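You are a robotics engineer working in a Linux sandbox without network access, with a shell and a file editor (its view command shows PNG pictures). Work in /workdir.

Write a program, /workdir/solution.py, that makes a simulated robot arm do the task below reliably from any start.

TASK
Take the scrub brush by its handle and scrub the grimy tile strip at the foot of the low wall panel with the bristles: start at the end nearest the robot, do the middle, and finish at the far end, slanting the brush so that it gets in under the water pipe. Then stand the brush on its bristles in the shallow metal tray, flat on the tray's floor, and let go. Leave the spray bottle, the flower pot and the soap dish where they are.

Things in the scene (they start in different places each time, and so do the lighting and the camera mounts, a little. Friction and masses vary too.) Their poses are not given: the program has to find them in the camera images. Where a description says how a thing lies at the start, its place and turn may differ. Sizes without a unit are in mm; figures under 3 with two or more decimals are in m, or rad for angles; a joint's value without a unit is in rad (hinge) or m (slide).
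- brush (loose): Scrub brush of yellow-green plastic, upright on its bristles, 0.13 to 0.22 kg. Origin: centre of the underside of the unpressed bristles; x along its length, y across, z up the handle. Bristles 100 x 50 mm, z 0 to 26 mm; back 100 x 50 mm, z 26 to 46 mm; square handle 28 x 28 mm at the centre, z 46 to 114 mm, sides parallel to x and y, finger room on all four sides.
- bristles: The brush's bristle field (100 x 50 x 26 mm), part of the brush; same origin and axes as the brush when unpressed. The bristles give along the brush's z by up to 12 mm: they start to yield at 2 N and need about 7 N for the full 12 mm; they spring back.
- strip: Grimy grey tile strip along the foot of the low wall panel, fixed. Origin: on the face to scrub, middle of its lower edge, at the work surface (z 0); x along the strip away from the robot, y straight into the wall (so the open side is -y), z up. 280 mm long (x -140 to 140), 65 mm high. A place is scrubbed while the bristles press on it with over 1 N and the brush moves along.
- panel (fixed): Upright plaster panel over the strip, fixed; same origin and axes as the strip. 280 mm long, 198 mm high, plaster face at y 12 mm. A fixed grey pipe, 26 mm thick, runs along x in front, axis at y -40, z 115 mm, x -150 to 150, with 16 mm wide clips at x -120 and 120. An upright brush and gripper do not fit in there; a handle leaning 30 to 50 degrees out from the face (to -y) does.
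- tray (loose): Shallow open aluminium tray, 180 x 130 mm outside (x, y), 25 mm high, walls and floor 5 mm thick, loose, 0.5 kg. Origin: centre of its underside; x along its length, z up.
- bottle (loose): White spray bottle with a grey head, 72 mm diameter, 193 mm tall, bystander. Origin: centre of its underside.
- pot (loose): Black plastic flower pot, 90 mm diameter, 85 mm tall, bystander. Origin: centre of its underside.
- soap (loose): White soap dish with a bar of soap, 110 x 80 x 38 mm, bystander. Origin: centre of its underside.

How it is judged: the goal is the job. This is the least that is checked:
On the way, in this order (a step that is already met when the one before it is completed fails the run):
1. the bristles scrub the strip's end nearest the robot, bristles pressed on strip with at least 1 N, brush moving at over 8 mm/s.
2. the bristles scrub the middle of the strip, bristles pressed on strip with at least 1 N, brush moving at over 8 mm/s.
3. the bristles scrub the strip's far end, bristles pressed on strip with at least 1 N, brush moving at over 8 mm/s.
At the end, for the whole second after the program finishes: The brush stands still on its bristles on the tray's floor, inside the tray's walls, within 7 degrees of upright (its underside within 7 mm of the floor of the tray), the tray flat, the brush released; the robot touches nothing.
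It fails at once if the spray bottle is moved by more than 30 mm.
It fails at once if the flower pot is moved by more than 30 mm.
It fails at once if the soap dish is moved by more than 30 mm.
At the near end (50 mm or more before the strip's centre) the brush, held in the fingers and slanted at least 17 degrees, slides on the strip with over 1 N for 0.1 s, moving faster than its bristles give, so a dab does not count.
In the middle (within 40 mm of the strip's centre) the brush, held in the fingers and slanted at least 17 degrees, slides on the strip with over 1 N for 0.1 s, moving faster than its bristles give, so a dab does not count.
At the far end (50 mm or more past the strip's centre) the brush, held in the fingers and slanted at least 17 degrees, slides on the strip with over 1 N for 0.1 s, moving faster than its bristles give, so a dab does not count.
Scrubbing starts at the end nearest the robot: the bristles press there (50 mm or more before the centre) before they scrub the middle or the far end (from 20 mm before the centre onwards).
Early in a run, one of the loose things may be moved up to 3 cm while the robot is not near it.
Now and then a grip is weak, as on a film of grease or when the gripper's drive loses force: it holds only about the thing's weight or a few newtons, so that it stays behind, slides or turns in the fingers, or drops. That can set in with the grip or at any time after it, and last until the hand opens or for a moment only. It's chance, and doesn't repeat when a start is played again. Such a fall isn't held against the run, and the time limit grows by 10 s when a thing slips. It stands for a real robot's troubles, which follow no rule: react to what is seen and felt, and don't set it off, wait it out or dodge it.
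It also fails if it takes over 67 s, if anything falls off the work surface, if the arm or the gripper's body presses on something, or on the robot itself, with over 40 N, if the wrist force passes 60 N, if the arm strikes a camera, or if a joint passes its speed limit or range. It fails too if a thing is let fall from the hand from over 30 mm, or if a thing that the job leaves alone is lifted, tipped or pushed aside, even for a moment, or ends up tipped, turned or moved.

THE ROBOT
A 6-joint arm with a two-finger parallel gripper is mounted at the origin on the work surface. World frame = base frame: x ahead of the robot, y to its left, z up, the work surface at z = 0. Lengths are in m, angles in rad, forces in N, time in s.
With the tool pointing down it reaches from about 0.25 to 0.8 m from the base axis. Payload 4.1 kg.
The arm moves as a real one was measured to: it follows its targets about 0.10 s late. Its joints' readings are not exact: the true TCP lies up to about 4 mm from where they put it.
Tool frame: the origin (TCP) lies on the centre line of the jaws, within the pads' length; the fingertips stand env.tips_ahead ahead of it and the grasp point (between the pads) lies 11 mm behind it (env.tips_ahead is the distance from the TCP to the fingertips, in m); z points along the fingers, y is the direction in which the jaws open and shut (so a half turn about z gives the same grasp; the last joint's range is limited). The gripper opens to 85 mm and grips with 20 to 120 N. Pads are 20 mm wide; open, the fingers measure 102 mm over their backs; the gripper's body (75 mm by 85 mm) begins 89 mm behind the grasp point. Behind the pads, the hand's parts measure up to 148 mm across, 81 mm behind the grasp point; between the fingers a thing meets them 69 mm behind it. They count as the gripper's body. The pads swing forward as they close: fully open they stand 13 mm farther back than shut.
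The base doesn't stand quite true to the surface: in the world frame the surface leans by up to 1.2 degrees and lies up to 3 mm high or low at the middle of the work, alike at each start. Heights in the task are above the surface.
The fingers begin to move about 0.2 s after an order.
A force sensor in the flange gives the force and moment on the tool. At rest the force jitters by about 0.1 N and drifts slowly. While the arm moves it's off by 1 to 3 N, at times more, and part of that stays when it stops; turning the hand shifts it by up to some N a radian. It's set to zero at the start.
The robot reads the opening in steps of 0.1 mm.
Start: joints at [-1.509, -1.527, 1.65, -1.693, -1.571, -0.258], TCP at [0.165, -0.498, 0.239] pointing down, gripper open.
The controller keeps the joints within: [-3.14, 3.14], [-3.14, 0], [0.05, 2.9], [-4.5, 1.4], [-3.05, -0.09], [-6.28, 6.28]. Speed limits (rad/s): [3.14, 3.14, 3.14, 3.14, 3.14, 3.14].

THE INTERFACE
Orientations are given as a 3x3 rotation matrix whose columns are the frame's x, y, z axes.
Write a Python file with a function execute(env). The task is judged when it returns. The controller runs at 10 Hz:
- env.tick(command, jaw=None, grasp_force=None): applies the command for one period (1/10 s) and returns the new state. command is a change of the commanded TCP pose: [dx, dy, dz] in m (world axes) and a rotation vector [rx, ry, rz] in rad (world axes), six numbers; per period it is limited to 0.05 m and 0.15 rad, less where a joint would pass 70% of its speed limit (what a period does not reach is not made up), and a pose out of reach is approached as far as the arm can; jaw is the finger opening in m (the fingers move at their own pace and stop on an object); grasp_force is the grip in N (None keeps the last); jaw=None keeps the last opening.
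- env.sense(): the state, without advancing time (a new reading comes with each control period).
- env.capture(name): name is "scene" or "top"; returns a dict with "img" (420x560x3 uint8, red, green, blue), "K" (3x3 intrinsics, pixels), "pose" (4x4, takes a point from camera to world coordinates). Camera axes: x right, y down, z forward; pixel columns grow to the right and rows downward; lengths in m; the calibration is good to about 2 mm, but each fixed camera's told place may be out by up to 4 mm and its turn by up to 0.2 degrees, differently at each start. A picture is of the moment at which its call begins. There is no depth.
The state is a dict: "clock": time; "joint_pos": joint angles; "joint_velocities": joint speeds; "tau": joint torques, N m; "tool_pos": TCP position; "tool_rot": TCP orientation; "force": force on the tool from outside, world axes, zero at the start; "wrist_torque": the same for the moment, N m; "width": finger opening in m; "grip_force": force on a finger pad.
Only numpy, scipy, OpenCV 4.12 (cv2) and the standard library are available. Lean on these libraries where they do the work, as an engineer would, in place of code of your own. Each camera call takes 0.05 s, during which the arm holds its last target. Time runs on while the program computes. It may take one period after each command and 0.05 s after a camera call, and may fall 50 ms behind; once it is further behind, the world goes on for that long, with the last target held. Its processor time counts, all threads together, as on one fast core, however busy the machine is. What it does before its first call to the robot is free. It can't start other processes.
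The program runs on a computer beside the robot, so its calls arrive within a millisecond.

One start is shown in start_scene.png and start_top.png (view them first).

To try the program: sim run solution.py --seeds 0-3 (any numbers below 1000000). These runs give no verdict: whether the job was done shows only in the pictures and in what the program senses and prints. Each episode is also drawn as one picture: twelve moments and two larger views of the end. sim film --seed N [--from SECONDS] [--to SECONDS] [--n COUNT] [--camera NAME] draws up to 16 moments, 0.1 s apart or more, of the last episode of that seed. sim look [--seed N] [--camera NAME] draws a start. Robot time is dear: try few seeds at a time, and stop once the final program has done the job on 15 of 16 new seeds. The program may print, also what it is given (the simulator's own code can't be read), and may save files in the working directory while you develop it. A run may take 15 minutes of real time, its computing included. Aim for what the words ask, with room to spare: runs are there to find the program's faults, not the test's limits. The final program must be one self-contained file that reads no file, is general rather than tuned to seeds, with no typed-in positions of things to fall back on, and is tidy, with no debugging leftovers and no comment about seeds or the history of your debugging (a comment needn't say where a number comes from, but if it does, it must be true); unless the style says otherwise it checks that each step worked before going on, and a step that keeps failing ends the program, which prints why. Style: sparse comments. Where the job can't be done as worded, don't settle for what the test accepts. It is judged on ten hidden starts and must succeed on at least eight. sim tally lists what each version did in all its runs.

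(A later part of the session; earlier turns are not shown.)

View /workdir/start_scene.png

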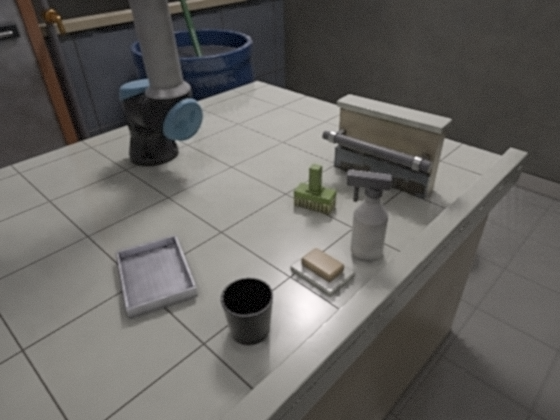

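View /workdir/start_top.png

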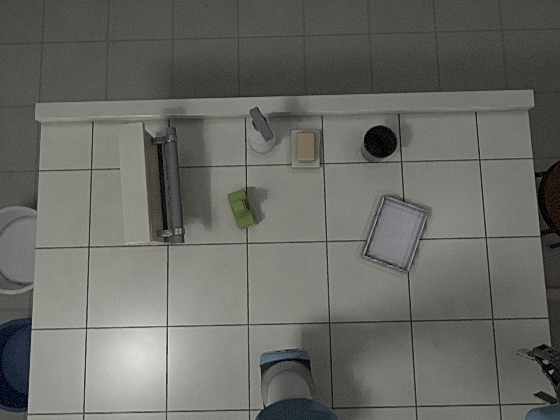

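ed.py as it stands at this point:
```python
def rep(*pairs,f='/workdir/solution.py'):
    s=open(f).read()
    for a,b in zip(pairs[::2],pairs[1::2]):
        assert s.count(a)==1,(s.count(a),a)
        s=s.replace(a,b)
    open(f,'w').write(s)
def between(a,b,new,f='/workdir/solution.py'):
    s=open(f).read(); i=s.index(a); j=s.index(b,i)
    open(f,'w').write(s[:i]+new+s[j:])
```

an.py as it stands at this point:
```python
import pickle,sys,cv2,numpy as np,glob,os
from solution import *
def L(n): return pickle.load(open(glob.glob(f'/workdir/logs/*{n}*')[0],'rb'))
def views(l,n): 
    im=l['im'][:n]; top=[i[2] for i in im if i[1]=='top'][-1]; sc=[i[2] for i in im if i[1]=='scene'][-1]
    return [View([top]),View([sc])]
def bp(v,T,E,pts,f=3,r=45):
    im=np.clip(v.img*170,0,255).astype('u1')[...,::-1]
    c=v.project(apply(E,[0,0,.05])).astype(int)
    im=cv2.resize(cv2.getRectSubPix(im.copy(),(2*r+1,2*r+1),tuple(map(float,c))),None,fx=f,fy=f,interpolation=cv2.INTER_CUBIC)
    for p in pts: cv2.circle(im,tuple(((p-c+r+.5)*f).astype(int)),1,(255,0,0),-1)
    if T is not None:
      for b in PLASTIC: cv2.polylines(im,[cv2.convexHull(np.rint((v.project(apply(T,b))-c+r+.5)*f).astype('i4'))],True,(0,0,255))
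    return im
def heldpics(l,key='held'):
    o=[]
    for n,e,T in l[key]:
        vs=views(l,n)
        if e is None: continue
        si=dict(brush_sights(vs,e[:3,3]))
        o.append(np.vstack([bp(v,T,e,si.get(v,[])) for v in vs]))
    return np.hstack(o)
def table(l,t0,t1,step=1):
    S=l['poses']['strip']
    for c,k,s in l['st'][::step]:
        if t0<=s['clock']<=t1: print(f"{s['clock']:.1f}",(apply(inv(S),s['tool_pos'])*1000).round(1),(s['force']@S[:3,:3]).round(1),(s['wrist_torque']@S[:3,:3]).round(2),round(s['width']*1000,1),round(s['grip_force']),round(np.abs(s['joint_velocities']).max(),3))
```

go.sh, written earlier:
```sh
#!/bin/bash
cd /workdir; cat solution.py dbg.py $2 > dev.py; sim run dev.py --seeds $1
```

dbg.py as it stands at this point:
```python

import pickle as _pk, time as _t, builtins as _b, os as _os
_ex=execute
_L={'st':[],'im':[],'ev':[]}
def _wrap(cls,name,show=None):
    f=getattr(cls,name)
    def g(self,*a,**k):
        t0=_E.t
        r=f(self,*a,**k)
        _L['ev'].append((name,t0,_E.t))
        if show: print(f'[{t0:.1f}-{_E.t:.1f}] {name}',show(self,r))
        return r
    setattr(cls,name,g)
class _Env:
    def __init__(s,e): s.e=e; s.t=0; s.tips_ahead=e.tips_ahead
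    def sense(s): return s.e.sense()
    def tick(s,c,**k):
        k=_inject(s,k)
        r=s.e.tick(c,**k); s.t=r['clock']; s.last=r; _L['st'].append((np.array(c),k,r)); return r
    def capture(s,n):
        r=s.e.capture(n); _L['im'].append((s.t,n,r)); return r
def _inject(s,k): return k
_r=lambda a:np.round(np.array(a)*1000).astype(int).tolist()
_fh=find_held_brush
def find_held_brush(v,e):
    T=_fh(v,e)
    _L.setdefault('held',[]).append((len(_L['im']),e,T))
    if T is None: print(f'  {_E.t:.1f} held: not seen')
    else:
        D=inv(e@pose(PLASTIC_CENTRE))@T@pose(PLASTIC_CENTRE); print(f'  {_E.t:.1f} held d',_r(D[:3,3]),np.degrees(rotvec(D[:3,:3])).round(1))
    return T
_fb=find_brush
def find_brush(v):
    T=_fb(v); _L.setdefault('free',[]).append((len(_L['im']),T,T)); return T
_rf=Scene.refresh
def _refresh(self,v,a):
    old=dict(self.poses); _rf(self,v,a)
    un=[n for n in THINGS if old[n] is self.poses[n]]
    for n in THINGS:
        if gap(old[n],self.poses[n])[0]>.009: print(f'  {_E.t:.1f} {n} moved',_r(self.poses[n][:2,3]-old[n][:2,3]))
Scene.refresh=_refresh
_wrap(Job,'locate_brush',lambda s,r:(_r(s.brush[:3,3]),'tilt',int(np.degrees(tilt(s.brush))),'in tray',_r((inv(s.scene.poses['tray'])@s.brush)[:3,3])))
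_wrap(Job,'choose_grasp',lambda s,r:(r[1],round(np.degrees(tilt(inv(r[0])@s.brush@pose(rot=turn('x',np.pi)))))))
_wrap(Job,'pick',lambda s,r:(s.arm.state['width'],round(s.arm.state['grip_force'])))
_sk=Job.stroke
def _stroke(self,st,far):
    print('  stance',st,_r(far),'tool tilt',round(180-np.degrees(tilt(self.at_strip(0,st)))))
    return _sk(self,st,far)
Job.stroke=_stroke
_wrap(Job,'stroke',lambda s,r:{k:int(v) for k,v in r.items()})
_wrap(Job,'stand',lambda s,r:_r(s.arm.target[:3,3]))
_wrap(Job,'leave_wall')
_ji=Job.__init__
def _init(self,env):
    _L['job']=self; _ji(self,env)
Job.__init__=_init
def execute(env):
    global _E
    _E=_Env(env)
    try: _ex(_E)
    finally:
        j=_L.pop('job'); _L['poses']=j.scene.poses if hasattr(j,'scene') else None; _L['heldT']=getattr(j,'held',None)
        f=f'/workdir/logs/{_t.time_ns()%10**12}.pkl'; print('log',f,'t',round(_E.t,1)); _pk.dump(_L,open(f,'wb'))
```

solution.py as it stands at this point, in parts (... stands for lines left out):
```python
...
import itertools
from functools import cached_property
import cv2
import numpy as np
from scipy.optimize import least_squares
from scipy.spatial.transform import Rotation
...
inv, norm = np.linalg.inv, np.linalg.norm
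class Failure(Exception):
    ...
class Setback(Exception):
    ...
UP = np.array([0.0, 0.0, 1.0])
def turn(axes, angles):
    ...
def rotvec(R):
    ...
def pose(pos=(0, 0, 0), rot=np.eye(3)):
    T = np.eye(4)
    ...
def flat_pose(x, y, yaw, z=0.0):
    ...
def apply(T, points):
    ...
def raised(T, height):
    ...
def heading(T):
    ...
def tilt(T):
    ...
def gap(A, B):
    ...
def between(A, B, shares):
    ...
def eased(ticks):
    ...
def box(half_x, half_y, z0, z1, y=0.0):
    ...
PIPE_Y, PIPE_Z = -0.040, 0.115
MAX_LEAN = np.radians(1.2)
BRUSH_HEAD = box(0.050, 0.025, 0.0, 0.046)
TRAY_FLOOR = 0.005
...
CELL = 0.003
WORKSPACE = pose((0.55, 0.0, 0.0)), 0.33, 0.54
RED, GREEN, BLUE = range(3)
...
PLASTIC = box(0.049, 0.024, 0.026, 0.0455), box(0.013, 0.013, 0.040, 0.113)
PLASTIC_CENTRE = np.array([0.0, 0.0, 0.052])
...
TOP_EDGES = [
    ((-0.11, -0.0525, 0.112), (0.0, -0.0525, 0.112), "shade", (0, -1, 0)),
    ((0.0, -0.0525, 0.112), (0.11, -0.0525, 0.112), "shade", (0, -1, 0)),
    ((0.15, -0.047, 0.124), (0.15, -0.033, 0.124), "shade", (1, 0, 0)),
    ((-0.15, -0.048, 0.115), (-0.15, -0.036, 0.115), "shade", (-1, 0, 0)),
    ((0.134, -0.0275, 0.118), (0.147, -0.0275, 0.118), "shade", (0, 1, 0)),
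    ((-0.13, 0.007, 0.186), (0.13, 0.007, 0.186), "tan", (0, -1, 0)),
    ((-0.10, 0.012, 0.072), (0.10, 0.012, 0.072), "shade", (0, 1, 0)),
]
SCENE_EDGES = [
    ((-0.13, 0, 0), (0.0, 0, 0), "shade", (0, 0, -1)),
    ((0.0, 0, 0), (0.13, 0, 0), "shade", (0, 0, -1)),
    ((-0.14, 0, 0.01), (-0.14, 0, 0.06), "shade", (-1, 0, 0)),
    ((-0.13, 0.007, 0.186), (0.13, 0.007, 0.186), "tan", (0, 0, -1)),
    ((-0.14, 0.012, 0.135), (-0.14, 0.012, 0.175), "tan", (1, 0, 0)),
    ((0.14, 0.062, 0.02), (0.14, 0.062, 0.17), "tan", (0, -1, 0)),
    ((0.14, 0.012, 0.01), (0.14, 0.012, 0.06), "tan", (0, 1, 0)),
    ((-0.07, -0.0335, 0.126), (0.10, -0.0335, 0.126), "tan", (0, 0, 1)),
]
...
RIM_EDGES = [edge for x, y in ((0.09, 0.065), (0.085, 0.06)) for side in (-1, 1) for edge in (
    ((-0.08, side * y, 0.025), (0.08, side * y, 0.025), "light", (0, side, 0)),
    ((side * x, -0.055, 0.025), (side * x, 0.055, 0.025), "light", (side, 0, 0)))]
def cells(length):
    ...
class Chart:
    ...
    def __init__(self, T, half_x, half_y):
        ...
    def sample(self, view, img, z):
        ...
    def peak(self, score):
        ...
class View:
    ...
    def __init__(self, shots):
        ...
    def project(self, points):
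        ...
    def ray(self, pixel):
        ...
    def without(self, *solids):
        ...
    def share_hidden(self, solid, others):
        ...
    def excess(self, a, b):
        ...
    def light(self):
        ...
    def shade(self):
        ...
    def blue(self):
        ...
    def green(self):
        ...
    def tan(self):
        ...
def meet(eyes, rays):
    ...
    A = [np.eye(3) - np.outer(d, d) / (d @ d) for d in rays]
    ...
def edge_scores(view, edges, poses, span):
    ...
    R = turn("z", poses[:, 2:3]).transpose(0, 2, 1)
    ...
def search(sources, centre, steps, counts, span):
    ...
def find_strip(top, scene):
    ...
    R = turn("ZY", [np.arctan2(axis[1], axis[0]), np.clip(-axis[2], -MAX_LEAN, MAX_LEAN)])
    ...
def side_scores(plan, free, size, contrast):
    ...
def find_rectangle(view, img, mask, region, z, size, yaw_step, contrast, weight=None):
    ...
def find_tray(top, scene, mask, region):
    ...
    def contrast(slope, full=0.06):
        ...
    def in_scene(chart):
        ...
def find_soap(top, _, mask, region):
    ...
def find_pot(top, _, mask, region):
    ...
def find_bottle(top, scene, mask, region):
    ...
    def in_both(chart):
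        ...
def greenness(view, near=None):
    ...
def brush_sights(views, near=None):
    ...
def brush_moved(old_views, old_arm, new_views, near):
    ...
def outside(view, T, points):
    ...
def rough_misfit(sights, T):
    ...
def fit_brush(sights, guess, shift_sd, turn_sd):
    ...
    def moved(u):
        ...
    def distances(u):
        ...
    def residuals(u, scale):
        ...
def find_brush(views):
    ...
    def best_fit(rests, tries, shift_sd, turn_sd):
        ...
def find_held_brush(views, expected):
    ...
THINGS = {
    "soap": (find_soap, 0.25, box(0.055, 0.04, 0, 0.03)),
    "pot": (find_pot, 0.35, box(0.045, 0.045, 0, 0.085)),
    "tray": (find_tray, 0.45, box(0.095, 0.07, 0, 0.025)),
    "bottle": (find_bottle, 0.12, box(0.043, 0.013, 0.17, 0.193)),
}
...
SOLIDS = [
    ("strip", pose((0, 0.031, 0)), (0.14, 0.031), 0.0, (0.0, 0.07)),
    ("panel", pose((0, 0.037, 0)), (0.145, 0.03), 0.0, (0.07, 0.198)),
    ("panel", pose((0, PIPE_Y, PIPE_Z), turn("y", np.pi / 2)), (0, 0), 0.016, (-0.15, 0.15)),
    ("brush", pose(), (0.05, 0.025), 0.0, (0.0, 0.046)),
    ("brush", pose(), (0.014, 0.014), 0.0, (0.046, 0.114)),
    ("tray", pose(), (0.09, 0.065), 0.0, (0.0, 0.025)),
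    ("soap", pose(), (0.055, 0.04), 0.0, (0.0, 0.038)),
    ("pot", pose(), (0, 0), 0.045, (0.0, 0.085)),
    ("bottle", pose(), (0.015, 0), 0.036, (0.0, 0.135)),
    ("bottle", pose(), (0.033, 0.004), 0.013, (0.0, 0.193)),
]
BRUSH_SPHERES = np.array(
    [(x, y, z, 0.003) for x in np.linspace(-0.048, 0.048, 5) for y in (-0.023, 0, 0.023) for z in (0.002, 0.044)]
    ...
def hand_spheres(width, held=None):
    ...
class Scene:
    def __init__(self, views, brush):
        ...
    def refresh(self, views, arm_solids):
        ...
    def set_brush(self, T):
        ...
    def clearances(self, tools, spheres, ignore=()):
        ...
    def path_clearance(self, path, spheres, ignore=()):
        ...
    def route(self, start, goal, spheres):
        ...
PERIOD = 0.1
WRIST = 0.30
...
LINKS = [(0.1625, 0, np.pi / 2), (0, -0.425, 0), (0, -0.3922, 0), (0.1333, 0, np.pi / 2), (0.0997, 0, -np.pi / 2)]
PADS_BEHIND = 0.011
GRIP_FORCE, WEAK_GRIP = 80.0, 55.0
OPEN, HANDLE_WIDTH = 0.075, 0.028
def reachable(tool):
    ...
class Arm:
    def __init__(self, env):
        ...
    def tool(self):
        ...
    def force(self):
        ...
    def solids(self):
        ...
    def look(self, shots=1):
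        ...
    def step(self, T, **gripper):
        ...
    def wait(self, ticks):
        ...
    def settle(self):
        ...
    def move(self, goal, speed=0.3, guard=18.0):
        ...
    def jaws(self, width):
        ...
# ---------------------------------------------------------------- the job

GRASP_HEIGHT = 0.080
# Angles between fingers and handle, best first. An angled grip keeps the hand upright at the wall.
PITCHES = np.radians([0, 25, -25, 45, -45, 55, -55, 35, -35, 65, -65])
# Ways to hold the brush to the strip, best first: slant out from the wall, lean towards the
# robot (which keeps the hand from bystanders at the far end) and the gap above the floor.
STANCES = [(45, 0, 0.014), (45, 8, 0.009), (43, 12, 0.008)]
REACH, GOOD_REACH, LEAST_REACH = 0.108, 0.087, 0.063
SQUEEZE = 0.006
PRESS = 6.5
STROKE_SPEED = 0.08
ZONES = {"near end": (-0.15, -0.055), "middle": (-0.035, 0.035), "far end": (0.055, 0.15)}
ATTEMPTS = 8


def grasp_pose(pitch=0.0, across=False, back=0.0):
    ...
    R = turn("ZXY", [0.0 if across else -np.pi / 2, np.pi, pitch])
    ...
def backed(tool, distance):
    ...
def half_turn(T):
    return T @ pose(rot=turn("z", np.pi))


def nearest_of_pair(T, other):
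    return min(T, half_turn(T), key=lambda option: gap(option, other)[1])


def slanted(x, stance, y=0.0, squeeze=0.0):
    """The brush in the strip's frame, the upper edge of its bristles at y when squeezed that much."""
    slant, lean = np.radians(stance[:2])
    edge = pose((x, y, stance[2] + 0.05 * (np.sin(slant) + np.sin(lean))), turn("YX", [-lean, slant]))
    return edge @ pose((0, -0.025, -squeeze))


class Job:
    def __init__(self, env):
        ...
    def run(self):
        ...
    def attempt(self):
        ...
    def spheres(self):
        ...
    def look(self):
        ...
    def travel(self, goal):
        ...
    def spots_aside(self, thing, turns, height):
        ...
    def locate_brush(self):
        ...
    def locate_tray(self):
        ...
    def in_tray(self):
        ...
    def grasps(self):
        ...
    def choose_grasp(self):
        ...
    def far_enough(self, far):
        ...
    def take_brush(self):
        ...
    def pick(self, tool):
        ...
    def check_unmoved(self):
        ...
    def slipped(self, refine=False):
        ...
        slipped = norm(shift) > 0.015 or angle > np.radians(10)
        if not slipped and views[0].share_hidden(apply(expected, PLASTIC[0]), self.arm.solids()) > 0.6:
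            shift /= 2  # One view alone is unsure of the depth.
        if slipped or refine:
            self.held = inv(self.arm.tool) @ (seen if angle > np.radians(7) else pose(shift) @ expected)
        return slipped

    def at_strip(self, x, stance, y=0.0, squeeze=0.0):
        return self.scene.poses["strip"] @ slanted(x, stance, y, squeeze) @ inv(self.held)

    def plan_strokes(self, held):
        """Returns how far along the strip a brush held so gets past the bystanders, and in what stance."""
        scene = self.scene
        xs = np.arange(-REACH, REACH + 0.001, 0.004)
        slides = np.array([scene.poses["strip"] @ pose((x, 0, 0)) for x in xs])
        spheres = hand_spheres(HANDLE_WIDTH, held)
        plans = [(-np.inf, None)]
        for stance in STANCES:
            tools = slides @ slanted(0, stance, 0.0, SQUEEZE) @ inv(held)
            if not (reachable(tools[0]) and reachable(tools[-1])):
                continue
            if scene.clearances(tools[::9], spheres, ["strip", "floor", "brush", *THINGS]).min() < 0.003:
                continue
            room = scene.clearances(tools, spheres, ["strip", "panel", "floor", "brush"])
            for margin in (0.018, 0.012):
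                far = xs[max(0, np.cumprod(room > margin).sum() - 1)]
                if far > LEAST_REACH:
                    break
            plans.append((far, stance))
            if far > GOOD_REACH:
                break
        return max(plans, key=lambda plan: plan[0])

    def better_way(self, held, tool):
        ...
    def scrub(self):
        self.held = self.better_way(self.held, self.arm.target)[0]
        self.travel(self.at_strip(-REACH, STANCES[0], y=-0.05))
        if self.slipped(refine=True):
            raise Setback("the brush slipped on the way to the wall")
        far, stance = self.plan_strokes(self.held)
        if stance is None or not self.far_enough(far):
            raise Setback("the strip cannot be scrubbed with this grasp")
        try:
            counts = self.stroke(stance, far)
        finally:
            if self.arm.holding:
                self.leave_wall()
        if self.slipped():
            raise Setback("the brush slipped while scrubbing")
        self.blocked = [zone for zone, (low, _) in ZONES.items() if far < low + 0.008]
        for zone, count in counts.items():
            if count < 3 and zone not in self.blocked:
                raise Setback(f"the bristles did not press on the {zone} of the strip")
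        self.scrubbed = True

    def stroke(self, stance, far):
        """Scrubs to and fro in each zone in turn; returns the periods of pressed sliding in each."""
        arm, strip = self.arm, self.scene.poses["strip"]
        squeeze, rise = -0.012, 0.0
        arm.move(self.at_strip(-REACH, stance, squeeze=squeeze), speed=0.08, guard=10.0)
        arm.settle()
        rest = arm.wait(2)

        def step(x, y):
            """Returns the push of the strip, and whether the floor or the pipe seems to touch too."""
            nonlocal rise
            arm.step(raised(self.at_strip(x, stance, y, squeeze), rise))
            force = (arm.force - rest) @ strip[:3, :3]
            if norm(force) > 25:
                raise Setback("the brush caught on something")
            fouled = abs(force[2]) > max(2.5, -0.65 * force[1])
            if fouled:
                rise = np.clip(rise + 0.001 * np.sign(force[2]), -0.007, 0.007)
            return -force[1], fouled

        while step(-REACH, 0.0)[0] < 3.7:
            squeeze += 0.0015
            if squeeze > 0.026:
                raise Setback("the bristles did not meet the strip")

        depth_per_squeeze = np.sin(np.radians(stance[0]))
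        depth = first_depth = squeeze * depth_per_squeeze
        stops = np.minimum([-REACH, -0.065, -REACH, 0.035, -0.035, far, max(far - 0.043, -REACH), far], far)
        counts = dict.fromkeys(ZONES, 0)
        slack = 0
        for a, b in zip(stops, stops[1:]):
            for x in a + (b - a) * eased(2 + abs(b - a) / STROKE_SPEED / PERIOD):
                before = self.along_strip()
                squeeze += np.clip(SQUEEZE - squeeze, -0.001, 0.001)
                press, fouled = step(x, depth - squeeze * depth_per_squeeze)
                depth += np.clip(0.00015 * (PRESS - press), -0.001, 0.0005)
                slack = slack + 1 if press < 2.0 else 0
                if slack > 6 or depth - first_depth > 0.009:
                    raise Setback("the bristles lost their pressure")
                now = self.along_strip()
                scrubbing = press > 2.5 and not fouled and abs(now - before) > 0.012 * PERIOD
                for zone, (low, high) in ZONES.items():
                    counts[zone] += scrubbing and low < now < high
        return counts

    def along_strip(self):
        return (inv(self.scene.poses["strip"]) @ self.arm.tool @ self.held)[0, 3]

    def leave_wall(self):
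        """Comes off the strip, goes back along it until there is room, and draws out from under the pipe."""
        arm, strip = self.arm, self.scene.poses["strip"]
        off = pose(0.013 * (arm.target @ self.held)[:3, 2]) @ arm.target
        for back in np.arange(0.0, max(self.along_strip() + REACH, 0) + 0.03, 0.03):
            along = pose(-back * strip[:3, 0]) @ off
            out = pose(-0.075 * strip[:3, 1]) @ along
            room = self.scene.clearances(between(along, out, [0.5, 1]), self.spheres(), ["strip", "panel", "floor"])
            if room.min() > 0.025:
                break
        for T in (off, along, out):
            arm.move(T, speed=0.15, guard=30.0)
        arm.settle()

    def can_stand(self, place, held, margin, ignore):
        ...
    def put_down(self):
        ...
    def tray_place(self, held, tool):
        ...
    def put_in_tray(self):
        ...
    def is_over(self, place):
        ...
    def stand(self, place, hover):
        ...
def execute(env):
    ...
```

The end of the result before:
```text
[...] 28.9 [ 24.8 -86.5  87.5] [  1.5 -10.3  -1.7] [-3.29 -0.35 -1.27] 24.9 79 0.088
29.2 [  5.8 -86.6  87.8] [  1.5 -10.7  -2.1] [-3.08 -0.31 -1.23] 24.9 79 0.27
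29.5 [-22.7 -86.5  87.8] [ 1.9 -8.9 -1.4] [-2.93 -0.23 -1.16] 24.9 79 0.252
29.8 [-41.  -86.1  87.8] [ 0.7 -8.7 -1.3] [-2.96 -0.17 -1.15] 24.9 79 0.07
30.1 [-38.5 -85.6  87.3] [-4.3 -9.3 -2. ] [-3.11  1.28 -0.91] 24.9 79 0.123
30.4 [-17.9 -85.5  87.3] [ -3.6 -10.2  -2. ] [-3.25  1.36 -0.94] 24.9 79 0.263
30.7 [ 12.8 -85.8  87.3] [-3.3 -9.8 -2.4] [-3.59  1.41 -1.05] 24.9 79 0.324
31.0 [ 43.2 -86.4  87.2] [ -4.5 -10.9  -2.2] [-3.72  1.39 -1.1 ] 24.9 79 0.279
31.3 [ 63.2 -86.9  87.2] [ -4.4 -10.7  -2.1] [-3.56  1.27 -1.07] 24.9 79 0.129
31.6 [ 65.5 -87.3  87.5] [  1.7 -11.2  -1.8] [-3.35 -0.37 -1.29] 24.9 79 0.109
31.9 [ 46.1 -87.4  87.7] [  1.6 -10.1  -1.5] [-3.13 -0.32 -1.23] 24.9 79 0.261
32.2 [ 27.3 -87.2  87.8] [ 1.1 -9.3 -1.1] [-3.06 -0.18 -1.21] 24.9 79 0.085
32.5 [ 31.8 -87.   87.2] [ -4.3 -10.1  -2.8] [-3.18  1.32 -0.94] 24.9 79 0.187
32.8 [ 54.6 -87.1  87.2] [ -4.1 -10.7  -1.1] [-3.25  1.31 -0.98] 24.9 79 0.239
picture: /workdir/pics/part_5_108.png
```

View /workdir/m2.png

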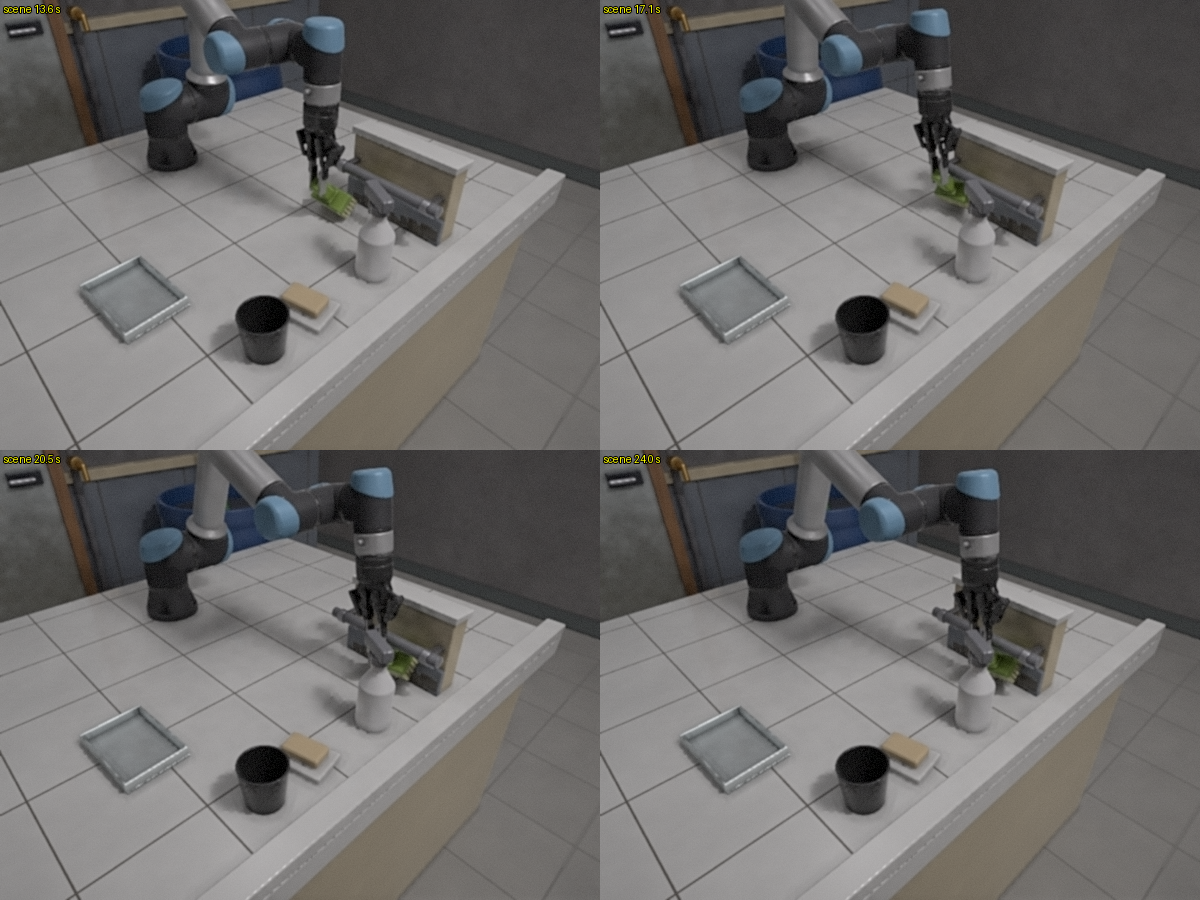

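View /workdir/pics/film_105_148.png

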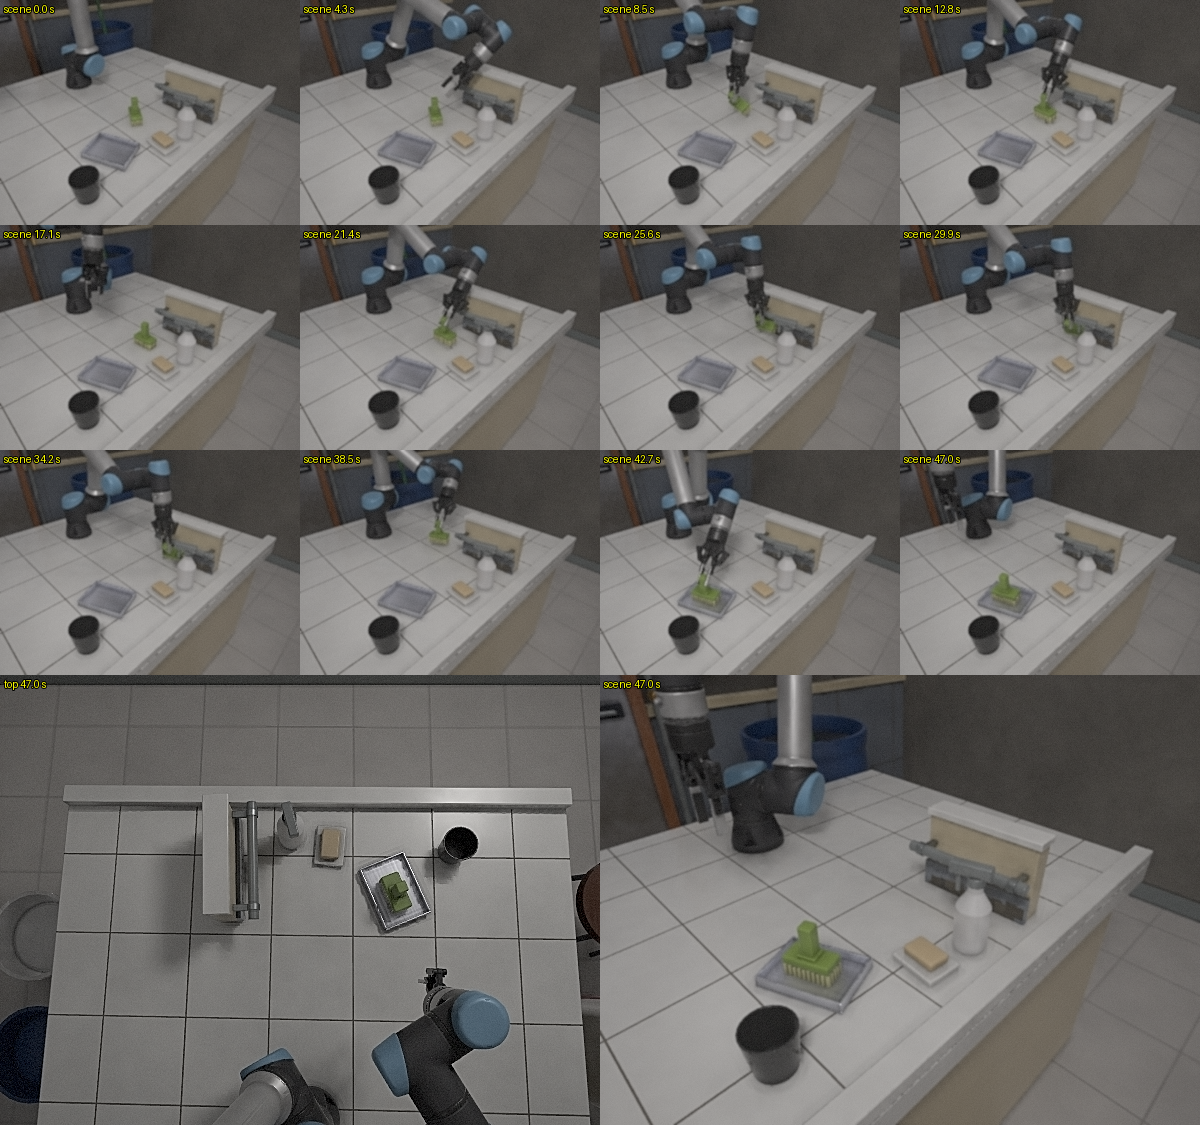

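```bash
cd /workdir; python3 - <<'E'
from ed import *
between('    def stroke(self','    def along_strip','''    def stroke(self, stance, far):
        """Scrubs to and fro in each zone in turn; returns the periods of pressed sliding in each."""
        arm, strip = self.arm, self.scene.poses["strip"]
        depth, rise = -0.017, 0.0
        arm.move(self.at_strip(-REACH, stance, depth), speed=0.08, guard=10.0)
        arm.settle()
        rest = arm.wait(2)

        def step(x):
            """Returns the push of the strip, and whether the floor or the pipe seems to touch too."""
            nonlocal rise
            arm.step(raised(self.at_strip(x, stance, depth), rise))
            force = (arm.force - rest) @ strip[:3, :3]
            if norm(force) > 25:
                raise Setback("the brush caught on something")
            fouled = abs(force[2]) > max(2.5, -0.65 * force[1])
            if fouled:
                rise = np.clip(rise + 0.001 * np.sign(force[2]), -0.007, 0.007)
            return -force[1], fouled

        while step(-REACH)[0] < 4.0:
            depth += 0.0012
            if depth > 0.014:
                raise Setback("the bristles did not meet the strip")

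        first_depth, slack = depth, 0
        counts = dict.fromkeys(ZONES, 0)
        stops = np.minimum([-REACH, -0.065, -REACH, 0.035, -0.035, far, max(far - 0.043, -REACH), far], far)
        for a, b in zip(stops, stops[1:]):
            for x in a + (b - a) * eased(2 + abs(b - a) / STROKE_SPEED / PERIOD):
                before = self.along_strip()
                press, fouled = step(x)
                depth += np.clip(0.00017 * (PRESS - press), -0.001, 0.0005)
                slack = slack + 1 if press < 2.0 else 0
                if slack > 6 or depth - first_depth > 0.011:
                    raise Setback("the bristles lost their pressure")
                now = self.along_strip()
                scrubbing = press > 2.5 and not fouled and abs(now - before) > 0.012 * PERIOD
                for zone, (low, high) in ZONES.items():
                    counts[zone] += scrubbing and low < now < high
        return counts

''')
between('def slanted','class Job','''def slanted(x, stance, y=0.0):
    """The brush in the strip's frame, with the upper edge of its half-pressed bristles at (x, y)."""
    slant, lean = np.radians(stance[:2])
    edge = pose((x, y, stance[2] + 0.05 * (np.sin(slant) + np.sin(lean))), turn("YX", [-lean, slant]))
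    return edge @ pose((0, -0.025, -0.005))


''')
rep('SQUEEZE = 0.006\n','','slanted(0, stance, 0.0, SQUEEZE)','slanted(0, stance)',
'''    def at_strip(self, x, stance, y=0.0, squeeze=0.0):
        return self.scene.poses["strip"] @ slanted(x, stance, y, squeeze)''','''    def at_strip(self, x, stance, y=0.0):
        return self.scene.poses["strip"] @ slanted(x, stance, y)''',
'self.travel(self.at_strip(-REACH, STANCES[0], y=-0.05))','self.travel(raised(self.at_strip(-REACH, STANCES[0], -0.06), 0.006))',
'[(45, 0, 0.014), (45, 8, 0.009), (43, 12, 0.008)]','[(45, 0, 0.014), (45, 8, 0.010), (43, 12, 0.009)]',
'off = pose(0.013 * (arm.target @ self.held)[:3, 2]) @ arm.target','off = pose(strip[:3, :3] @ [-0.012, -0.012, 0]) @ arm.target',
'''        for back in np.arange(0.0, max(self.along_strip() + REACH, 0) + 0.03, 0.03):
''','''        for back in np.arange(0.0, max(self.along_strip() + REACH, 0.01), 0.03):
''','out = pose(-0.075 * strip[:3, 1]) @ along','out = raised(pose(-0.075 * strip[:3, 1]) @ along, 0.006)')
rep("        if gap(old[n],self.poses[n])[0]>.009","        if norm((old[n]-self.poses[n])[:2,3])>(.012 if n=='tray' else .008)",f='dbg.py')
E
./go.sh 108 | grep -v "^1 run";./go.sh 30 ia.py | grep -v "^1 run"; ./go.sh 32-33 ib.py | grep -v "drawn";  ./go.sh 34-35 ic.py | grep -v "drawn"; ./go.sh 36-37 id.py | grep -v "drawn"
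```

```text
seed 108: ran (38.23 s, 1.72 s of it while the program computed)
  peaks (forces smoothed over 0.04 s; joint_speed as a share of its limit): {'wrist_N': 7.72, 'joint_speed': 0.47}
  printed:
    [0.0-2.5] locate_brush ([540, -88, 2], 'tilt', 0, 'in tray', [81, 270, 5])
    [2.5-2.5] choose_grasp (True, 55)
    Setback: the brush has been moved
    [4.3-6.5] locate_brush ([518, -99, 2], 'tilt', 0, 'in tray', [58, 259, 5])
    [6.5-6.5] choose_grasp (True, 45)
      11.1 held d [1, -1, 1] [ 1.2 -0.1 -0. ]
    [6.5-11.1] pick (0.024523, 81)
      13.6 held d [1, 4, -2] [1.1 0.  0.3]
      stance (43, 12, 0.009) 72 tool tilt 11
    [13.6-24.5] stroke {'near end': 22, 'middle': 27, 'far end': 11}
      26.9 held d [2, 1, 0] [ 0.7 -0.1  0.3]
      28.2 held d [2, 1, -1] [ 1.8 -0.   0. ]
      31.6 held d [1, -2, 4] [0.7 0.  0.1]
    [28.2-34.6] stand [470, -371, 89]
    [34.6-36.6] locate_brush ([472, -365, 6], 'tilt', 0, 'in tray', [4, -9, 10])
    Done: the strip is scrubbed and the brush stands in the tray.
    log /workdir/logs/817412506292.pkl t 36.6
seed 108 drawn, picture: /workdir/pics/film_106_108.png
seed 30: stopped at 20.22 s: the force at the wrist passed 60 N (20.22 s, 1.13 s of it while the program computed)
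  peaks (forces smoothed over 0.04 s; joint_speed as a share of its limit): {'wrist_N': 66.52, 'joint_speed': 0.49}
  printed:
    [0.0-2.5] locate_brush ([442, 17, -3], 'tilt', 0, 'in tray', [84, 357, -1])
    [2.5-2.5] choose_grasp (True, 0)
      3.8 tray moved [-21, 25]
      6.9 held d [0, 4, -2] [ 0.7  0.1 -0.1]
    [2.5-6.9] pick (0.026167, 80)
      9.3 held d [0, -3, -1] [-1.7 -0.3  0.2]
      inject stroke 13.2
      stance (45, 0, 0.014) 108 tool tilt 45
    Setback: the brush slipped out of the fingers
    [13.9-16.7] locate_brush ([376, 192, 30], 'tilt', 99, 'in tray', [55, 511, 33])
    [16.7-16.7] choose_grasp (True, 45)
    log /workdir/logs/843315269065.pkl t 20.1
seed 30 drawn, picture: /workdir/pics/film_107_30.png
seed 32: ran (43.76 s, 2.76 s of it while the program computed)
  peaks (forces smoothed over 0.04 s; joint_speed as a share of its limit): {'wrist_N': 11.78, 'joint_speed': 0.4}
  printed:
    [0.0-2.5] locate_brush ([501, 33, 1], 'tilt', 0, 'in tray', [-12, 300, 4])
    [2.5-2.5] choose_grasp (True, 0)
      7.0 held d [1, -7, 4] [ 0.4 -0.2 -0. ]
    [2.5-7.0] pick (0.025893, 80)
      inject scrub 8.9
      9.6 held: not seen
      stance (45, 0, 0.014) 108 tool tilt 45
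    Setback: the brush slipped out of the fingers
    [10.0-12.8] locate_brush ([390, 245, 26], 'tilt', 89, 'in tray', [-118, 516, 29])
    [12.8-12.8] choose_grasp (True, 45)
      17.7 held d [1, 1, 2] [-4.  -0.1 -0. ]
    [12.8-17.7] pick (0.024797, 78)
      19.3 held d [-1, 2, 5] [-1.9  0.  -0.2]
      stance (45, 0, 0.014) 108 tool tilt 1
    [19.3-30.5] stroke {'near end': 23, 'middle': 28, 'far end': 23}
      31.9 held d [0, 2, 7] [-0.6  0.1 -0.2]
      33.4 held d [0, 2, 2] [-1.5  0.1 -0.1]
      36.8 held d [0, 1, 6] [-0.3 -0.2 -0.4]
    [33.4-40.1] stand [527, -276, 83]
    [40.1-42.1] locate_brush ([527, -264, 5], 'tilt', 0, 'in tray', [4, 2, 7])
    Done: the strip is scrubbed and the brush stands in the tray.
    log /workdir/logs/895209110644.pkl t 42.1
seed 33: ran (50.3 s, 2.0 s of it while the program computed)
  peaks (forces smoothed over 0.04 s; joint_speed as a share of its limit): {'wrist_N': 10.92, 'joint_speed': 0.44}
  printed:
    [0.0-2.8] locate_brush ([550, 75, 1], 'tilt', 0, 'in tray', [-21, 312, 1])
    [2.8-2.8] choose_grasp (True, 0)
      5.5 tray moved [-7, 12]
    Setback: the grip has gone weak
      6.6 held d [3, -2, 3] [-2.8 -0.2  0.1]
    [6.6-8.6] stand [550, 75, 69]
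    [8.6-10.5] locate_brush ([553, 75, 1], 'tilt', 0, 'in tray', [-8, 303, 6])
    [10.5-10.5] choose_grasp (True, 0)
      14.8 held d [3, -1, 1] [-2.1 -0.2  0. ]
    [10.5-14.8] pick (0.025893, 80)
      inject scrub 16.4
    Setback: the brush slipped out of the fingers
      20.0 tray moved [6, -12]
    [17.2-20.0] locate_brush ([493, 246, 31], 'tilt', 96, 'in tray', [-132, 454, 31])
    [20.0-20.0] choose_grasp (True, 45)
      24.8 held d [2, 2, -1] [0.9 0.5 0. ]
    [20.0-24.8] pick (0.024659999999999998, 78)
      26.4 held d [2, 2, -2] [3.8 0.  0.1]
      stance (45, 0, 0.014) 108 tool tilt 1
    [26.4-38.0] stroke {'near end': 23, 'middle': 28, 'far end': 23}
      39.4 held d [2, -3, 3] [-7.2  0.  -0.1]
      41.0 tray moved [7, -11]
      41.0 held d [1, -5, -6] [-1.4 -0.  -0.1]
      43.6 held d [0, -9, 1] [-1.2 -0.2 -0.2]
    [41.0-46.7] stand [459, -234, 92]
    [46.7-48.8] locate_brush ([460, -232, 6], 'tilt', 0, 'in tray', [-2, -12, 6])
    Done: the strip is scrubbed and the brush stands in the tray.
    log /workdir/logs/901160317117.pkl t 48.8
2 run
seed 34: ran (45.93 s, 1.43 s of it while the program computed)
  peaks (forces smoothed over 0.04 s; joint_speed as a share of its limit): {'wrist_N': 7.67, 'joint_speed': 0.34}
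  printed:
    [0.0-2.2] locate_brush ([597, -64, 3], 'tilt', 0, 'in tray', [100, 245, 7])
    [2.2-2.2] choose_grasp (True, 0)
    Setback: the brush has been moved
    [3.8-5.8] locate_brush ([585, -50, 3], 'tilt', 0, 'in tray', [90, 260, 7])
    [5.8-5.8] choose_grasp (True, 0)
      10.4 held d [0, -4, 3] [-0.3 -0.5  0.1]
    [5.8-10.4] pick (0.025755999999999998, 80)
      13.3 held d [1, 6, 2] [-3.1  0.1  0.3]
      stance (45, 0, 0.014) 108 tool tilt 45
    [13.3-24.6] stroke {'near end': 23, 'middle': 28, 'far end': 23}
      26.0 held d [-1, 1, -1] [-4.1  0.1  0. ]
      27.7 held d [0, -7, 0] [ 0.5 -0.1  0. ]
      inject put_in_tray 28.6
    Setback: the brush slipped out of the fingers
    [29.3-31.9] locate_brush ([471, -150, 3], 'tilt', 0, 'in tray', [-41, 178, 8])
    [31.9-31.9] choose_grasp (True, 0)
      36.1 held d [0, 0, 1] [ 0.4 -0.3 -0.1]
    [31.9-36.1] pick (0.025619, 81)
      37.6 held d [2, -2, 2] [ 0.7 -0.1  0. ]
      39.8 held d [0, 2, -1] [-0.5 -0.6 -0.2]
    [37.6-42.4] stand [536, -321, 76]
    [42.4-44.3] locate_brush ([536, -319, 5], 'tilt', 0, 'in tray', [6, -2, 5])
    Done: the strip is scrubbed and the brush stands in the tray.
    log /workdir/logs/948789642017.pkl t 44.3
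seed 35: ran (45.24 s, 2.34 s of it while the program computed)
  peaks (forces smoothed over 0.04 s; joint_speed as a share of its limit): {'wrist_N': 7.71, 'joint_speed': 0.39}
  printed:
      2.4 soap moved [8, -2]
    [0.0-2.4] locate_brush ([497, -147, -3], 'tilt', 0, 'in tray', [-151, 131, 1])
    [2.4-2.4] choose_grasp (True, 25)
      3.8 soap moved [-9, 1]
      5.1 tray moved [-17, 21]
      6.8 held d [0, -1, 0] [-0.2 -0.1  0. ]
    [2.4-6.8] pick (0.025345, 79)
      9.7 held d [2, 4, -1] [-4.2  0.4 -0. ]
      stance (45, 0, 0.014) 108 tool tilt 20
    [9.7-21.0] stroke {'near end': 23, 'middle': 28, 'far end': 23}
      23.8 held d [0, 0, 1] [-4.3  0.3  0. ]
      25.0 held d [0, -5, 2] [ 2.5 -0.1 -0. ]
      inject put_in_tray 26.5
    Setback: the brush slipped out of the fingers
    [27.2-29.9] locate_brush ([435, -100, -3], 'tilt', 0, 'in tray', [-203, 141, 1])
    [29.9-29.9] choose_grasp (True, 0)
      31.3 soap moved [8, -2]
      34.1 held d [1, 0, 1] [-2.2 -0.1 -0.1]
    [29.9-34.1] pick (0.026167, 79)
      35.6 held d [1, 1, 1] [ 0.7 -0.1  0.1]
      38.2 held d [1, -1, 0] [ 1.1 -0.3  0.1]
    [35.6-41.3] stand [591, -294, 68]
      43.6 soap moved [8, -2]
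    [41.3-43.6] locate_brush ([592, -295, -1], 'tilt', 0, 'in tray', [4, -2, 5])
    Done: the strip is scrubbed and the brush stands in the tray.
    log /workdir/logs/948596770565.pkl t 43.6
2 run
seed 36: ran (66.33 s, 3.03 s of it while the program computed)
  peaks (forces smoothed over 0.04 s; joint_speed as a share of its limit): {'wrist_N': 7.55, 'joint_speed': 0.37}
  printed:
    [0.0-2.8] locate_brush ([503, 71, 2], 'tilt', 0, 'in tray', [-28, 482, 6])
    [2.8-2.8] choose_grasp (True, 0)
      4.2 tray moved [-15, 18]
    Setback: the grip has gone weak
      6.5 held d [2, -2, 2] [-0.3 -0.1  0.1]
    [6.5-8.6] stand [503, 71, 68]
    [8.6-10.3] locate_brush ([506, 72, 2], 'tilt', 0, 'in tray', [-9, 459, 6])
    [10.3-10.3] choose_grasp (True, 0)
      14.6 held d [3, -2, 1] [ 0.7 -0.2  0. ]
    [10.3-14.6] pick (0.025755999999999998, 81)
      17.0 held d [1, 1, -2] [-1.5 -0.3  0.4]
      inject stroke 20.2
      stance (45, 0, 0.014) 108 tool tilt 45
    Setback: the bristles lost their pressure
      22.6 held d [0, -16, 2] [-5.3 -0.4  0.2]
      24.3 held d [2, -1, 2] [-6.9  0.   0.1]
    [22.6-26.8] stand [374, 78, 69]
    [26.8-28.4] locate_brush ([377, 61, 1], 'tilt', 0, 'in tray', [-137, 447, 6])
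    [28.4-28.4] choose_grasp (True, 0)
      32.8 held d [1, 4, -1] [-1.1 -0.1 -0.1]
    [28.4-32.8] pick (0.026029999999999998, 79)
    Setback: the grip has gone weak
      33.1 held d [1, 4, -1] [-0.8 -0.1 -0.1]
    [33.1-35.8] stand [377, 62, 71]
    [35.8-37.4] locate_brush ([381, 62, 1], 'tilt', 0, 'in tray', [-134, 449, 6])
    [37.4-37.4] choose_grasp (True, 0)
      41.7 held d [1, 4, -2] [-0.3 -0.1 -0.1]
    [37.4-41.7] pick (0.026029999999999998, 79)
      43.6 held d [1, 1, 0] [-2.2 -0.   0.2]
      stance (45, 0, 0.014) 108 tool tilt 45
    [43.6-54.9] stroke {'near end': 23, 'middle': 28, 'far end': 23}
      56.3 held d [1, 3, 2] [-0.6  0.4  0.3]
      57.8 held d [1, 2, 0] [ 0.1 -0.  -0.1]
      60.0 held d [2, 0, 3] [-1.1  0.3  0.3]
    [57.8-63.0] stand [478, -395, 68]
    [63.0-64.8] locate_brush ([480, -395, 6], 'tilt', 0, 'in tray', [-2, -4, 8])
    Done: the strip is scrubbed and the brush stands in the tray.
    log /workdir/logs/18409363148.pkl t 64.8
seed 37: ran (53.18 s, 2.08 s of it while the program computed)
  peaks (forces smoothed over 0.04 s; joint_speed as a share of its limit): {'wrist_N': 7.37, 'joint_speed': 0.42}
  printed:
    [0.0-2.6] locate_brush ([442, 66, -1], 'tilt', 0, 'in tray', [59, 287, 2])
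    [2.6-2.6] choose_grasp (True, 0)
      3.9 tray moved [-17, -9]
      3.9 bottle moved [5, -7]
      6.9 held d [4, 0, 0] [-2.7  0.  -0.2]
    [2.6-6.9] pick (0.026029999999999998, 81)
      9.7 held d [4, -2, -2] [0.4 0.2 0.1]
      inject stroke 15.4
      stance (45, 0, 0.014) 108 tool tilt 45
    Setback: the bristles lost their pressure
      17.8 held d [1, -12, 0] [-5.   0.6  0.3]
      19.6 held d [2, -13, 6] [ 0.1 -0.1 -0. ]
    [17.8-22.1] stand [577, 234, 68]
    [22.1-24.3] locate_brush ([583, 220, 0], 'tilt', 0, 'in tray', [233, 422, 3])
    [24.3-24.3] choose_grasp (True, 0)
      29.1 soap moved [1, -10]
      29.1 held d [4, -1, 0] [ 0.9  0.1 -0.2]
    [24.3-29.1] pick (0.026029999999999998, 79)
      30.7 held d [4, -2, -3] [ 0.1  0.3 -0.1]
      stance (45, 0, 0.014) 108 tool tilt 45
    [30.7-42.0] stroke {'near end': 23, 'middle': 28, 'far end': 23}
      43.4 held d [0, 1, -1] [-1.3  0.2  0.1]
      45.0 held d [0, 0, 3] [-1.8  0.  -0.1]
      46.9 held d [0, 1, 3] [-1.9 -0.3 -0.3]
    [45.0-50.1] stand [420, -234, 70]
    [50.1-51.5] locate_brush ([425, -236, 2], 'tilt', 0, 'in tray', [9, 0, 7])
    Done: the strip is scrubbed and the brush stands in the tray.
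    log /workdir/logs/3184898307.pkl t 51.5
2 run
```

```bash
cd /workdir; python3 -c "
from an import *
for n,t0,t1 in ((843315269065,19,21),(895209110644,15.5,17.3),(901160317117,22.8,24.3)):
  l=L(n); table(l,t0,t1); T=[x for x in l['free'] if tilt(x[1])>1][0][1]; print('lowest',apply(T,np.vstack([BRUSH_HEAD,PLASTIC[1]]))[:,2].round(4), 'strip z',l['poses']['strip'][2,3], 'tcp', [s['tool_pos'].round(4) for c,k,s in l['st'] if abs(s['clock']-t0-.95)<.06]); print()
l=L(843315269065); cv2.imwrite('m1.png',heldpics(l,'free'))
"
```

View /workdir/pics/film_107_30.png

```text
19.0 [ -91.1 -200.8   46.4] [ 0.4 -1.   0.2] [-1.42  0.04 -0.05] 74.9 0 0.239
19.1 [ -90.5 -193.2   41.1] [-0.4 -1.2  0.3] [-1.41  0.05 -0.05] 74.9 0 0.322
19.2 [ -89.8 -184.    34.7] [-0.2 -1.   0.5] [-1.4   0.04 -0.06] 74.9 0 0.374
19.3 [ -89.1 -174.3   27.9] [ 0.3 -0.7  0.8] [-1.41  0.06 -0.05] 74.9 0 0.384
19.4 [ -88.5 -165.3   21.6] [-0.1 -0.4  0.9] [-1.4   0.05 -0.05] 74.9 0 0.344
19.5 [ -88.1 -158.    16.6] [ 0.1 -1.   1.5] [-1.4   0.04 -0.05] 74.9 0 0.256
19.6 [ -87.8 -153.3   13.4] [ 0.2 -0.5  0.7] [-1.39  0.05 -0.02] 74.9 0 0.132
19.7 [ -87.6 -151.5   12.1] [ 0.4 -0.5  0.6] [-1.4   0.05 -0.03] 74.9 0 0.035
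19.8 [ -87.5 -151.2   11.9] [-0.  -1.5  1.5] [-1.38  0.1   0.01] 74.9 0 0.007
20.0 [ -87.5 -151.2   11.8] [-0.3 -1.5  1.8] [-1.34  0.14  0.07] 74.9 0 0.003
20.1 [ -87.5 -151.2   11.8] [-0.3 -1.5  2.1] [-1.33  0.14  0.04] 74.9 0 0.002
lowest [ 0.0021 -0.0059  0.0512  0.0433  0.0083  0.0003  0.0574  0.0495  0.0093
 -0.0034  0.0348  0.0222  0.0109 -0.0018  0.0364  0.0238] strip z -0.0023658186183836832 tcp []

15.5 [-114.4 -167.4   25.6] [-1.2 -0.6 -1.9] [-1.17  0.09 -0.02] 74.9 0 0.48
15.6 [-114.  -161.2   19.3] [-0.5 -1.3 -2.5] [-1.2   0.08 -0.01] 74.9 0 0.356
15.7 [-113.7 -157.2   15.3] [-0.2 -0.9 -1.8] [-1.2   0.08 -0.01] 74.9 0 0.184
15.8 [-113.5 -155.6   13.7] [-0.8 -0.7 -1.4] [-1.18  0.09 -0.03] 74.9 0 0.051
15.9 [-113.4 -155.3   13.4] [-0.4 -1.  -1.4] [-1.16  0.07 -0.02] 74.9 0 0.006
16.3 [-113.4 -155.3   13.4] [-0.4 -0.8 -1.6] [-1.16  0.08 -0.02] 74.9 0 0.002
16.4 [-113.4 -155.3   13.4] [-0.3 -0.8 -1.5] [-1.18  0.07 -0.02] 74.9 0 0.001
16.5 [-113.4 -155.3   13.4] [-0.5 -0.6 -1.5] [-1.18  0.06 -0.04] 61.6 0 0.003
16.6 [-113.4 -155.3   13.4] [-0.3 -0.5 -1.5] [-1.2   0.09 -0.04] 46.6 0 0.002
16.7 [-113.4 -155.3   13.4] [-0.5 -0.2 -1.4] [-1.13  0.1   0.01] 31.6 0 0.007
16.8 [-113.1 -155.1   13.8] [-1.6 -1.5 10.7] [1.72 0.76 0.29] 24.8 80 0.002
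16.9 [-113.1 -155.1   13.8] [-1.6 -1.3 10.5] [1.7  0.74 0.28] 24.8 80 0.002
17.0 [-113.2 -155.    14.2] [-0.8 -0.1  5.1] [ 0.78  0.35 -0.03] 24.8 79 0.036
17.1 [-113.5 -155.3   15.9] [-0.1 -0.5 -3.3] [-1.59  0.12 -0.02] 24.8 78 0.14
17.2 [-113.7 -155.3   20.3] [-1.  -0.4 -4. ] [-1.57  0.09 -0.02] 24.8 78 0.222
17.3 [-113.7 -155.4   26.2] [-1.5 -1.  -4.4] [-1.53  0.1  -0.03] 24.8 78 0.248
lowest [-0.0021 -0.0015  0.0478  0.0484  0.0037  0.0043  0.0536  0.0542  0.0126
  0.0136  0.0385  0.0395  0.0141  0.0151  0.04    0.041 ] strip z 0.003454393304090017 tcp [array([0.3858, 0.1556, 0.0192]), array([0.3858, 0.1556, 0.0192])]

22.9 [ -86.2 -206.9   12.8] [ 0.1 -2.5 -0.6] [-1.36  0.04 -0.  ] 74.9 0 0.299
23.0 [ -86.  -202.4    9.4] [ 0.9 -2.4 -0.8] [-1.34  0.05  0.01] 74.9 0 0.151
23.1 [ -86.  -200.6    8. ] [ 0.  -2.9 -0.9] [-1.35  0.05  0.01] 74.9 0 0.04
23.2 [ -85.9 -200.3    7.7] [ 0.1 -2.6 -0.6] [-1.37  0.04  0.  ] 74.9 0 0.005
23.4 [ -85.9 -200.3    7.7] [-0.1 -2.9 -0.5] [-1.34  0.04  0.02] 74.9 0 0.001
23.5 [ -85.9 -200.3    7.7] [-0.1 -2.9 -0.5] [-1.35  0.04 -0.01] 74.9 0 0.002
23.6 [ -85.9 -200.3    7.7] [-0.  -2.5 -0.7] [-1.35  0.04  0.01] 61.6 0 0.002
23.7 [ -85.9 -200.3    7.7] [ 0.1 -2.8 -0.6] [-1.34  0.   -0.03] 46.6 0 0.003
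23.8 [ -85.4 -200.3    8. ] [ 3.2 -3.7  3.6] [-0.62 -0.72 -0.8 ] 31.6 2 0.009
23.9 [ -85.  -200.4    8.4] [ 0.4 -6.8 10.2] [ 0.32 -0.41 -0.24] 24.7 82 0.001
24.0 [ -85.  -200.4    8.4] [ 0.6 -6.5  9.7] [ 0.25 -0.43 -0.28] 24.7 82 0.002
24.1 [ -85.2 -200.5    8.6] [ 2.5 -4.   2.1] [-0.96 -0.58 -0.61] 24.7 79 0.033
24.2 [ -86.  -200.3   10.1] [ 0.1 -3.1 -2.1] [-1.87  0.09  0.01] 24.7 78 0.11
24.3 [ -86.1 -200.3   14.6] [-0.3 -2.4 -2.8] [-1.87  0.05 -0.  ] 24.7 78 0.17
lowest [ 0.0098  0.0042  0.0593  0.0537  0.0029 -0.0026  0.0524  0.0469  0.0143
  0.0055  0.04    0.0312  0.0125  0.0037  0.0382  0.0294] strip z 0.003392658864216219 tcp [array([0.4789, 0.1599, 0.013 ])]
```

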